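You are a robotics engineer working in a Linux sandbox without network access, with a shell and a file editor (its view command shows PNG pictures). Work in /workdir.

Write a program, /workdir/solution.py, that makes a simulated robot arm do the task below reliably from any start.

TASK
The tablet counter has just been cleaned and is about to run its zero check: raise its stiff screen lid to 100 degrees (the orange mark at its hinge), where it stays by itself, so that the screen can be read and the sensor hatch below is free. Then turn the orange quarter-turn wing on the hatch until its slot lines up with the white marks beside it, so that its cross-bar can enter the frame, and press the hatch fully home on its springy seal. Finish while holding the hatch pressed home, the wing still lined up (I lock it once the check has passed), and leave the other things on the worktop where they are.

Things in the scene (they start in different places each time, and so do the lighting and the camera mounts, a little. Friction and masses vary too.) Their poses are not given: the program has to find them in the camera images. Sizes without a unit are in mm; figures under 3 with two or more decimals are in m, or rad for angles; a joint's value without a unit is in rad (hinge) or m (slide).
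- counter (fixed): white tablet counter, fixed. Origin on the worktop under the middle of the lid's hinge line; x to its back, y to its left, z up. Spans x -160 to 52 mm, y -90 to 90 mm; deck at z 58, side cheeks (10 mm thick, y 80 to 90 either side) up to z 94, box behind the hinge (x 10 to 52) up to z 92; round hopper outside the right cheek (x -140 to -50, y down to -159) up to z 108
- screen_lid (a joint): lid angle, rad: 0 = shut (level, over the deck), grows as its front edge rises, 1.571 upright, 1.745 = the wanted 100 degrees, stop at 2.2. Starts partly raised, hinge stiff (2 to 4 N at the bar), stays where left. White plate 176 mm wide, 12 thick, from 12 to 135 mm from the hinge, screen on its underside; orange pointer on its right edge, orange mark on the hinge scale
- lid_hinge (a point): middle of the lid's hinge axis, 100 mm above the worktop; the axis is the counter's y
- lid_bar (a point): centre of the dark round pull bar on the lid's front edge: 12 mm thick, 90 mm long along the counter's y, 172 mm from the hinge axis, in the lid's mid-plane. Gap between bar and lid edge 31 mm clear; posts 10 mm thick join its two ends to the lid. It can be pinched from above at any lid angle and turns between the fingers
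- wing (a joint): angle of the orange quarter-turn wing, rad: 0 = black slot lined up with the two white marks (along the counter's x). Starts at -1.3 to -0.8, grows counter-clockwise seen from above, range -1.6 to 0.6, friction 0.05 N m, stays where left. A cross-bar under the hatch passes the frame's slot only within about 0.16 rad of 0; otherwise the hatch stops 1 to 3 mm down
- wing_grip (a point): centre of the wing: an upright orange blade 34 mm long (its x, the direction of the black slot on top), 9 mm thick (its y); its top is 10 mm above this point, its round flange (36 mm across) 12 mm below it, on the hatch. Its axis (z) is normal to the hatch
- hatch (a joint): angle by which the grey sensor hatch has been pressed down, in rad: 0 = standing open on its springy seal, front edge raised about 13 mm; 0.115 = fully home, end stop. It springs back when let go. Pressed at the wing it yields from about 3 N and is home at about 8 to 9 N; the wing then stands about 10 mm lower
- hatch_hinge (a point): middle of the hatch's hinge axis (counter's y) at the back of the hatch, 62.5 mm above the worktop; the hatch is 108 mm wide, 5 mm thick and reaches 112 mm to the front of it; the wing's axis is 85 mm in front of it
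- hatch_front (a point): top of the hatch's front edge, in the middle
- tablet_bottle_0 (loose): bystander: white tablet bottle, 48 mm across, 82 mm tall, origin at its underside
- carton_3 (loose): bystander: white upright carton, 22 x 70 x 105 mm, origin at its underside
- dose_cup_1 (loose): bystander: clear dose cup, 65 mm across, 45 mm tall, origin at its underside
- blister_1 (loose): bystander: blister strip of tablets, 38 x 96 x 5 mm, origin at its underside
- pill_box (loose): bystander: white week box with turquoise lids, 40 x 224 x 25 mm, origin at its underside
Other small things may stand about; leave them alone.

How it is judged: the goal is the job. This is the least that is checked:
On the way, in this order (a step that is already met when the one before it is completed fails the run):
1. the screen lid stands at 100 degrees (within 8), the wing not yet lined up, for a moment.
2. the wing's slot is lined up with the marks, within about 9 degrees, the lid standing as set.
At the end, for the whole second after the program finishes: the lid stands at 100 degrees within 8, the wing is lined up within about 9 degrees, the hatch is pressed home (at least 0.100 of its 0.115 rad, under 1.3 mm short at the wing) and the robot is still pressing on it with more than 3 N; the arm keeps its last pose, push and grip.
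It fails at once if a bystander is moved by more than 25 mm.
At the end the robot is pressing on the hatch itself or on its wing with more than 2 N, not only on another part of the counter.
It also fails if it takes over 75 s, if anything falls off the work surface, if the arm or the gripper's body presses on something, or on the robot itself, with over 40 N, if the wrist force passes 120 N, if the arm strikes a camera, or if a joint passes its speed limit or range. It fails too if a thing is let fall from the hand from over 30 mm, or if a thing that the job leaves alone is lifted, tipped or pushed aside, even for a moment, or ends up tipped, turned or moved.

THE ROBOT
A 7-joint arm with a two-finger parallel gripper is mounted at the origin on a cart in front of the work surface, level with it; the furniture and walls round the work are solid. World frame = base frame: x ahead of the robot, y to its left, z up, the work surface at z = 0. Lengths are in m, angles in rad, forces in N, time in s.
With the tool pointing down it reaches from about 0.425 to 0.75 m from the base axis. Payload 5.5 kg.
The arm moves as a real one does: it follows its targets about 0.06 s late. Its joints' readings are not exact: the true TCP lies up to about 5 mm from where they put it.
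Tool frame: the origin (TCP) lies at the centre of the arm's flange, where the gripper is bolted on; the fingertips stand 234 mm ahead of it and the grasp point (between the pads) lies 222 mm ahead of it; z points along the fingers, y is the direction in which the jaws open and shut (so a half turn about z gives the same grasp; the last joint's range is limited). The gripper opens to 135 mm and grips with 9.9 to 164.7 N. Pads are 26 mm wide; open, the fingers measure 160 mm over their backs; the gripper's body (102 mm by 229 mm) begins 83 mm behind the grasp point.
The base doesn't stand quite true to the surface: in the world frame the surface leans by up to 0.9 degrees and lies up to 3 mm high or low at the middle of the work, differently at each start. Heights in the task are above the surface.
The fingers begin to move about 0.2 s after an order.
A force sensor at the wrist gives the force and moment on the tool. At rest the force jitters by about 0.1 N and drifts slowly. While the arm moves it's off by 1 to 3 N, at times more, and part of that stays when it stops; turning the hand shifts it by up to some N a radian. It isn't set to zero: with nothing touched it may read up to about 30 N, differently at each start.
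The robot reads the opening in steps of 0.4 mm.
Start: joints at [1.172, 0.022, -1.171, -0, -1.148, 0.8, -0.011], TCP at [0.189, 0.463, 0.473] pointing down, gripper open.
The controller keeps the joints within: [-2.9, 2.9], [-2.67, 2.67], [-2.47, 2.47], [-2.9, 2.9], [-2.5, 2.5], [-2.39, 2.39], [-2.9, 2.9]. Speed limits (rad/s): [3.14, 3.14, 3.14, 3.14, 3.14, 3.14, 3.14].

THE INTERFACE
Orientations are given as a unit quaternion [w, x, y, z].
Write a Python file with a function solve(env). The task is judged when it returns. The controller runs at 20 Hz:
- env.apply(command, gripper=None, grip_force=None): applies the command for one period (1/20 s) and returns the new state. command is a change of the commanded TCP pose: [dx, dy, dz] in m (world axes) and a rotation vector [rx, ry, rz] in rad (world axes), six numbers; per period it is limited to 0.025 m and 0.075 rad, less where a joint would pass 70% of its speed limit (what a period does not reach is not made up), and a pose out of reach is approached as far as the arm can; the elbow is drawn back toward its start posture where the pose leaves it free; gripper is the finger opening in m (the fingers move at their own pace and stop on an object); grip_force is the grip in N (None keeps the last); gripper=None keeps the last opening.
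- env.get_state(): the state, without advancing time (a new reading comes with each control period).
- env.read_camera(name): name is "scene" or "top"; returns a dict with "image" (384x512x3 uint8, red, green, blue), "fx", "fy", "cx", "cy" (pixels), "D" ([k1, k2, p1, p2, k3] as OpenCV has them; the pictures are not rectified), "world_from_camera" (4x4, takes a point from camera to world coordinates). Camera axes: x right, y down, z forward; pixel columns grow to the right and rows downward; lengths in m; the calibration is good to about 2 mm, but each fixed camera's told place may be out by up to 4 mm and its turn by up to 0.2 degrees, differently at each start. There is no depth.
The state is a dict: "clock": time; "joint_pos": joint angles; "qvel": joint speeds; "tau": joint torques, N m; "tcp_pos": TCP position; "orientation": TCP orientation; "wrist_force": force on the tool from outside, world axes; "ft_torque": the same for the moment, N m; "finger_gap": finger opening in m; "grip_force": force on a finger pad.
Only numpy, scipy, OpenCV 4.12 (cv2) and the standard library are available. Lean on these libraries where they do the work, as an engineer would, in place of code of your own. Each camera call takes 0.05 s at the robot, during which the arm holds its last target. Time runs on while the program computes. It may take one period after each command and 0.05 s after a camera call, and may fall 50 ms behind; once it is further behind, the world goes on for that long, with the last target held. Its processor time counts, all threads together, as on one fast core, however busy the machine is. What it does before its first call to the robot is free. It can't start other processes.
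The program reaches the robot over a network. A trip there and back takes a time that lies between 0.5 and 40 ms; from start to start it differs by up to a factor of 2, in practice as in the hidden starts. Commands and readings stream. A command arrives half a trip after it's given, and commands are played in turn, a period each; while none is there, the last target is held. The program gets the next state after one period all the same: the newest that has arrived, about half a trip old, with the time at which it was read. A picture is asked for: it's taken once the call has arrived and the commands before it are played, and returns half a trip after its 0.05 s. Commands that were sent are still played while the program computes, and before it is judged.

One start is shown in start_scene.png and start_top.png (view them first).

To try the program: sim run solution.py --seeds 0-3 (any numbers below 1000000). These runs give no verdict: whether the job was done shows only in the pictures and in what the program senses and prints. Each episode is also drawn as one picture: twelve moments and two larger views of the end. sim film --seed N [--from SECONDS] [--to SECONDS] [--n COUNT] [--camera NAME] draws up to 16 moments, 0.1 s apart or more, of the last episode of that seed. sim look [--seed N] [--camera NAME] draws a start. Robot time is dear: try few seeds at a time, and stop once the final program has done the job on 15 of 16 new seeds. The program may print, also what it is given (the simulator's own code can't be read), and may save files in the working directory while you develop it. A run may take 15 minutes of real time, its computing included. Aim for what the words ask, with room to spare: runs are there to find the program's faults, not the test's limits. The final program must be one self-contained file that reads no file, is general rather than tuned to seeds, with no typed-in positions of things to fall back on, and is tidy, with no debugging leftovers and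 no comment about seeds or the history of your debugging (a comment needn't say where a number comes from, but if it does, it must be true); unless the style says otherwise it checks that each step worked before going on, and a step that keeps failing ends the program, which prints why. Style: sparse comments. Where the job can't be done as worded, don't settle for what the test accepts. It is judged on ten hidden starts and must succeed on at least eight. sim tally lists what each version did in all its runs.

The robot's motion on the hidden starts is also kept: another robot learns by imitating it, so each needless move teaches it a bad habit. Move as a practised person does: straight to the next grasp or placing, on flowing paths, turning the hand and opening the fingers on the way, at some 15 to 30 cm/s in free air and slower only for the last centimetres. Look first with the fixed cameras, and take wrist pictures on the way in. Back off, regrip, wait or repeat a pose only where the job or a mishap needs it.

View /workdir/start_scene.png

View /workdir/start_top.png

```bash
cd /workdir; ls -la; sim --help; sim run --help; sim look --help; sim film --help; nproc; python3 -c "import cv2,scipy,numpy;print(cv2.__version__,scipy.__version__,numpy.__version__)"
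```

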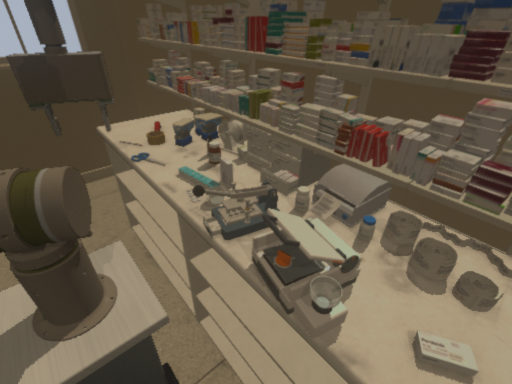

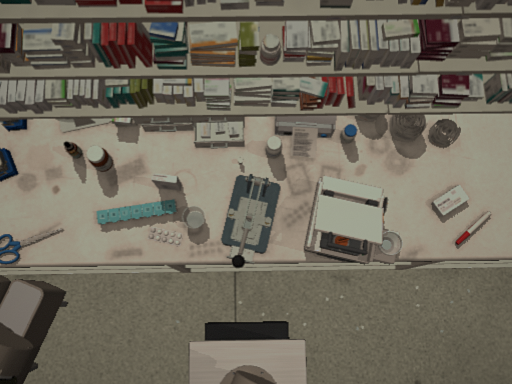

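```text
total 528
drwxr-xr-x  3 agent agent   4096 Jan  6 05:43 .
drwxr-xr-x 23 root  root    4096 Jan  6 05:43 ..
drwxr-xr-x  2 agent agent   4096 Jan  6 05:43 pics
-rw-r--r--  1 agent agent 261254 Jan  1  1970 start_scene.png
-rw-r--r--  1 agent agent 264618 Jan  1  1970 start_top.png
usage: sim [-h] {run,look,film,tally} ...

positional arguments:
  {run,look,film,tally}

options:
  -h, --help            show this help message and exit
usage: sim run [-h] [--seeds SEEDS] [--film] program

positional arguments:
  program

options:
  -h, --help     show this help message and exit
  --seeds SEEDS
  --film
usage: sim look [-h] [--seed SEED] [--camera CAMERA]

options:
  -h, --help       show this help message and exit
  --seed SEED
  --camera CAMERA
usage: sim film [-h] [--seed SEED] [--from START] [--to STOP] [--n N]
                [--camera CAMERA]

options:
  -h, --help       show this help message and exit
  --seed SEED
  --from START
  --to STOP
  --n N
  --camera CAMERA
4
4.12.0 1.16.1 2.3.5
```

```bash
cd /workdir; python3 -c "
import cv2
a=cv2.imread('start_scene.png')[180:350,220:390];b=cv2.imread('start_top.png')[155:285,285:415]
cv2.imwrite('z.png',cv2.hconcat([cv2.resize(a,(850,850),interpolation=cv2.INTER_CUBIC),cv2.resize(b,(850,850),interpolation=cv2.INTER_CUBIC)]))"; sim look --seed 1; sim look --seed 2 --camera scene; ls pics; sim tally
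```

View /workdir/z.png

```text
picture: /workdir/pics/look_1.png
picture: /workdir/pics/look_2.png
look_1.png
look_2.png
no runs yet
```

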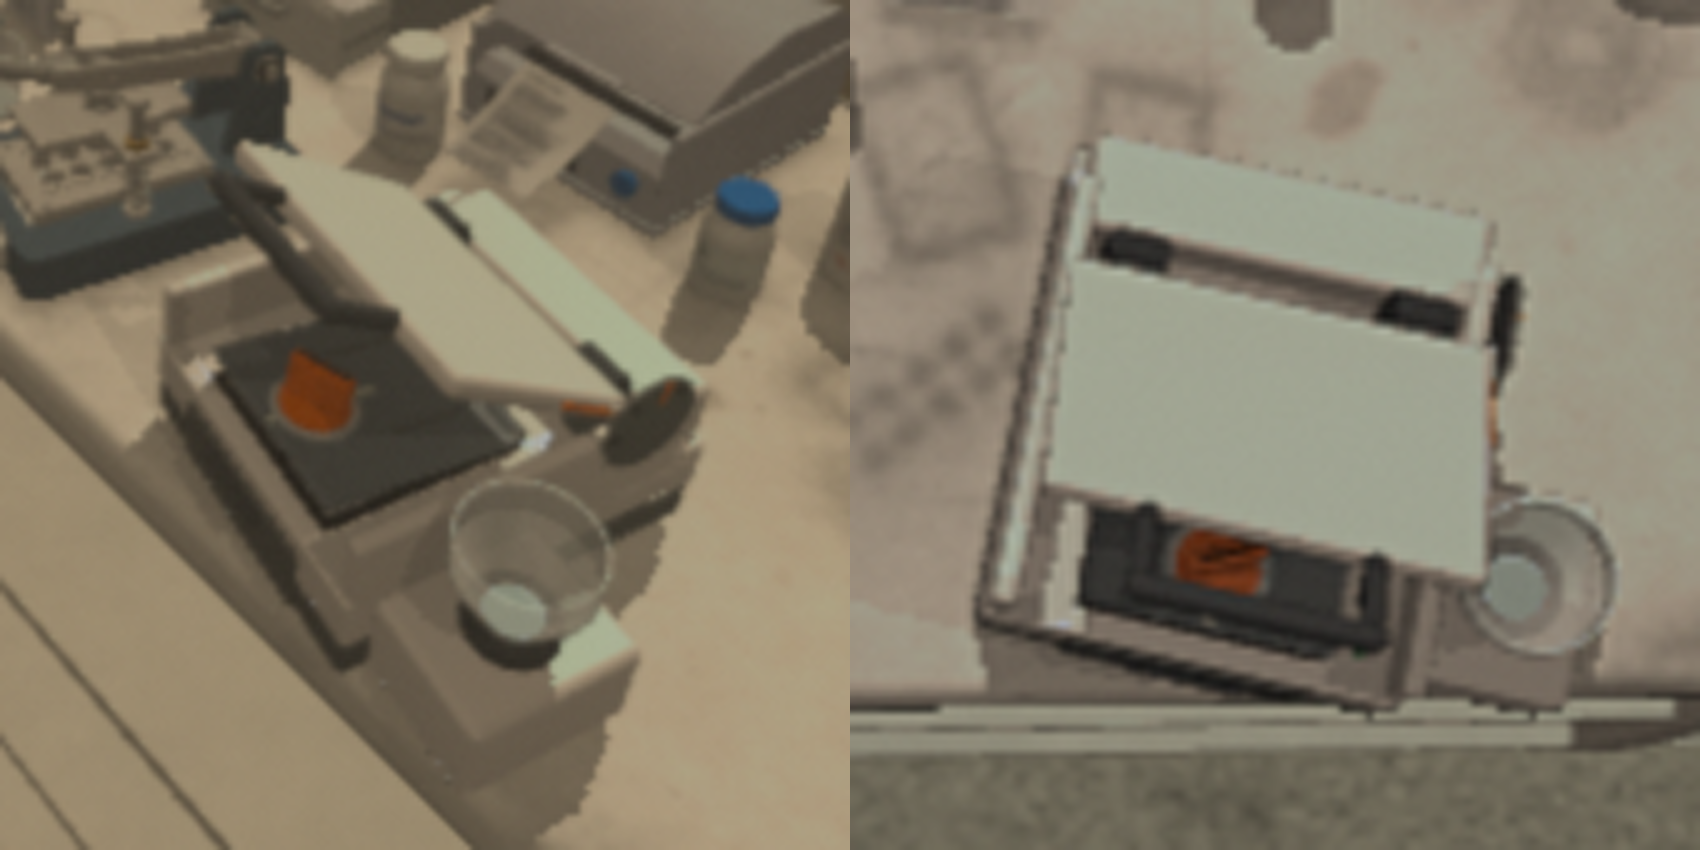

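```bash
cd /workdir; mkdir -p data; cat > cap.py <<'E'
import pickle, os, numpy as np
def solve(env):
    s=env.get_state()
    d={n:env.read_camera(n) for n in ("scene","top")}
    d['state']=s
    k=len(os.listdir('/workdir/data'))
    import hashlib
    h=hashlib.md5(d['top']['image'].tobytes()).hexdigest()[:6]
    pickle.dump(d,open(f'/workdir/data/c_{h}.pkl','wb'))
    print(h)
    np.set_printoptions(precision=4,suppress=True)
    for n in ("scene","top"): print({k:v for k,v in d[n].items() if k!='image'})
    print(s)
E
time sim run cap.py --seeds 0-3; ls data pics
```

View /workdir/pics/look_1.png

```text
seed 0: ran (1.43 s)
  peaks (forces smoothed over 0.04 s; joint_speed as a share of its limit): {'wrist_N': 0.03, 'joint_speed': 0.0}
  printed:
    7b13fc
    {'fx': 266.39701483557275, 'fy': 266.39701483557275, 'cx': 250.77685876360192, 'cy': 192.70947212087927, 'D': array([-0.0025,  0.    ,  0.    ,  0.    ,  0.    ]), 'world_from_camera': array([[ 0.7635, -0.3603,  0.536 ,  0.0743],
           [-0.645 , -0.3836,  0.6609, -0.5771],
           [-0.0325, -0.8503, -0.5253,  0.5253],
           [ 0.    ,  0.    ,  0.    ,  1.    ]])}
    {'fx': 519.3955582564452, 'fy': 519.3955582564452, 'cx': 248.1667828521762, 'cy': 188.3575532010744, 'D': array([0.0089, 0.    , 0.    , 0.    , 0.    ]), 'world_from_camera': array([[-0.0024, -0.9769,  0.2137,  0.2472],
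           [-1.    ,  0.0038,  0.0064, -0.0055],
           [-0.0071, -0.2137, -0.9769,  1.458 ],
           [ 0.    ,  0.    ,  0.    ,  1.    ]])}
    {'clock': 0.0, 'joint_pos': array([ 1.1716,  0.023 , -1.1715,  0.0001, -1.1481,  0.8002, -0.0114]), 'qvel': array([-0.0008, -0.0003, -0.0009,  0.    ,  0.0008,  0.0014,  0.0002]), 'tau': array([ -0.1506, -40.4929,  39.6785,  -1.8051,   5.675 ,   0.014 ,
             0.0389]), 'tcp_pos': array([0.1891, 0.4628, 0.472 ]), 'orientation': array([-0.0005, -0.5576,  0.8301, -0.0003]), 'wrist_force': array([  6.0625,  11.8646, -19.8867]), 'ft_torque': array([ 0.5236, -0.0559,  0.1241]), 'grip_force': 0.0, 'finger_gap': 0.135054}
seed 1: ran (1.43 s)
  peaks (forces smoothed over 0.04 s; joint_speed as a share of its limit): {'wrist_N': 0.03, 'joint_speed': 0.0}
  printed:
    0e62c2
    {'fx': 266.39701483557275, 'fy': 266.39701483557275, 'cx': 250.77685876360192, 'cy': 192.70947212087927, 'D': array([-0.0025,  0.    ,  0.    ,  0.    ,  0.    ]), 'world_from_camera': array([[ 0.7632, -0.3537,  0.5408,  0.0961],
           [-0.646 , -0.4024,  0.6487, -0.5544],
           [-0.0118, -0.8444, -0.5356,  0.5376],
           [ 0.    ,  0.    ,  0.    ,  1.    ]])}
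    {'fx': 519.3955582564452, 'fy': 519.3955582564452, 'cx': 248.1667828521762, 'cy': 188.3575532010744, 'D': array([0.0089, 0.    , 0.    , 0.    , 0.    ]), 'world_from_camera': array([[-0.019 , -0.9836,  0.1791,  0.2671],
           [-0.9998,  0.0178, -0.0082, -0.0035],
           [ 0.0049, -0.1793, -0.9838,  1.4555],
           [ 0.    ,  0.    ,  0.    ,  1.    ]])}
    {'clock': 0.0, 'joint_pos': array([ 1.1716,  0.023 , -1.1716,  0.0001, -1.1481,  0.8002, -0.0114]), 'qvel': array([-0.0007, -0.0001,  0.0012,  0.0005,  0.001 ,  0.0012,  0.0002]), 'tau': array([ -0.5364, -51.9571,  39.6297,  -2.3652,   5.8834,  -0.0373,
             0.0384]), 'tcp_pos': array([0.189 , 0.4628, 0.472 ]), 'orientation': array([-0.0006, -0.5576,  0.8301, -0.0003]), 'wrist_force': array([  1.8255, -11.1593,  -5.124 ]), 'ft_torque': array([ 0.0122, -0.073 ,  0.1448]), 'grip_force': 0.0, 'finger_gap': 0.135054}
seed 2: ran (1.42 s)
  peaks (forces smoothed over 0.04 s; joint_speed as a share of its limit): {'wrist_N': 0.04, 'joint_speed': 0.0}
  printed:
    761c21
    {'fx': 266.39701483557275, 'fy': 266.39701483557275, 'cx': 250.77685876360192, 'cy': 192.70947212087927, 'D': array([-0.0025,  0.    ,  0.    ,  0.    ,  0.    ]), 'world_from_camera': array([[ 0.7679, -0.3403,  0.5427,  0.0687],
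           [-0.6405, -0.4072,  0.6511, -0.5802],
           [-0.0006, -0.8476, -0.5306,  0.53  ],
           [ 0.    ,  0.    ,  0.    ,  1.    ]])}
    {'fx': 519.3955582564452, 'fy': 519.3955582564452, 'cx': 248.1667828521762, 'cy': 188.3575532010744, 'D': array([0.0089, 0.    , 0.    , 0.    , 0.    ]), 'world_from_camera': array([[-0.0245, -0.9772,  0.2109,  0.2296],
           [-0.9995,  0.0277,  0.0123, -0.0267],
           [-0.0179, -0.2106, -0.9774,  1.4774],
           [ 0.    ,  0.    ,  0.    ,  1.    ]])}
    {'clock': 0.0, 'joint_pos': array([ 1.1716,  0.023 , -1.1716,  0.0001, -1.1482,  0.8002, -0.0114]), 'qvel': array([ 0.0005,  0.0002,  0.0006, -0.0007,  0.0004,  0.0004,  0.    ]), 'tau': array([ -0.0575, -52.9174,  39.65  ,  -1.7888,   5.6472,   0.0328,
            -0.0065]), 'tcp_pos': array([0.189 , 0.4628, 0.472 ]), 'orientation': array([-0.0006, -0.5576,  0.8301, -0.0003]), 'wrist_force': array([ -0.4514,  -4.377 , -17.0259]), 'ft_torque': array([-0.0896, -0.2277,  0.0594]), 'grip_force': 0.0, 'finger_gap': 0.135054}
seed 3: ran (1.42 s)
  peaks (forces smoothed over 0.04 s; joint_speed as a share of its limit): {'wrist_N': 0.03, 'joint_speed': 0.0}
  printed:
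    4c8965
    {'fx': 266.39701483557275, 'fy': 266.39701483557275, 'cx': 250.77685876360192, 'cy': 192.70947212087927, 'D': array([-0.0025,  0.    ,  0.    ,  0.    ,  0.    ]), 'world_from_camera': array([[ 0.7892, -0.2957,  0.5382,  0.0711],
           [-0.6133, -0.4246,  0.666 , -0.5657],
           [ 0.0316, -0.8557, -0.5165,  0.5302],
           [ 0.    ,  0.    ,  0.    ,  1.    ]])}
    {'fx': 519.3955582564452, 'fy': 519.3955582564452, 'cx': 248.1667828521762, 'cy': 188.3575532010744, 'D': array([0.0089, 0.    , 0.    , 0.    , 0.    ]), 'world_from_camera': array([[ 0.0171, -0.977 ,  0.2123,  0.2271],
           [-0.9998, -0.0158,  0.0077, -0.0182],
           [-0.0041, -0.2124, -0.9772,  1.4674],
           [ 0.    ,  0.    ,  0.    ,  1.    ]])}
    {'clock': 0.0, 'joint_pos': array([ 1.1716,  0.023 , -1.1716,  0.0001, -1.1481,  0.8002, -0.0114]), 'qvel': array([ 0.0001,  0.0005, -0.0002, -0.0005, -0.0002, -0.0008,  0.0001]), 'tau': array([  0.5383, -52.8465,  39.6657,  -1.6889,   4.0141,   0.0552,
             0.0466]), 'tcp_pos': array([0.189 , 0.4628, 0.472 ]), 'orientation': array([-0.0006, -0.5576,  0.8301, -0.0003]), 'wrist_force': array([ 5.5541, -0.1115,  0.3446]), 'ft_torque': array([-0.0064, -0.0731,  0.0325]), 'grip_force': 0.0, 'finger_gap': 0.135054}
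4 run
data:
c_0e62c2.pkl
c_4c8965.pkl
c_761c21.pkl
c_7b13fc.pkl

pics:
look_1.png
look_2.png

real	0m5.831s
user	0m0.041s
sys	0m0.007s
```

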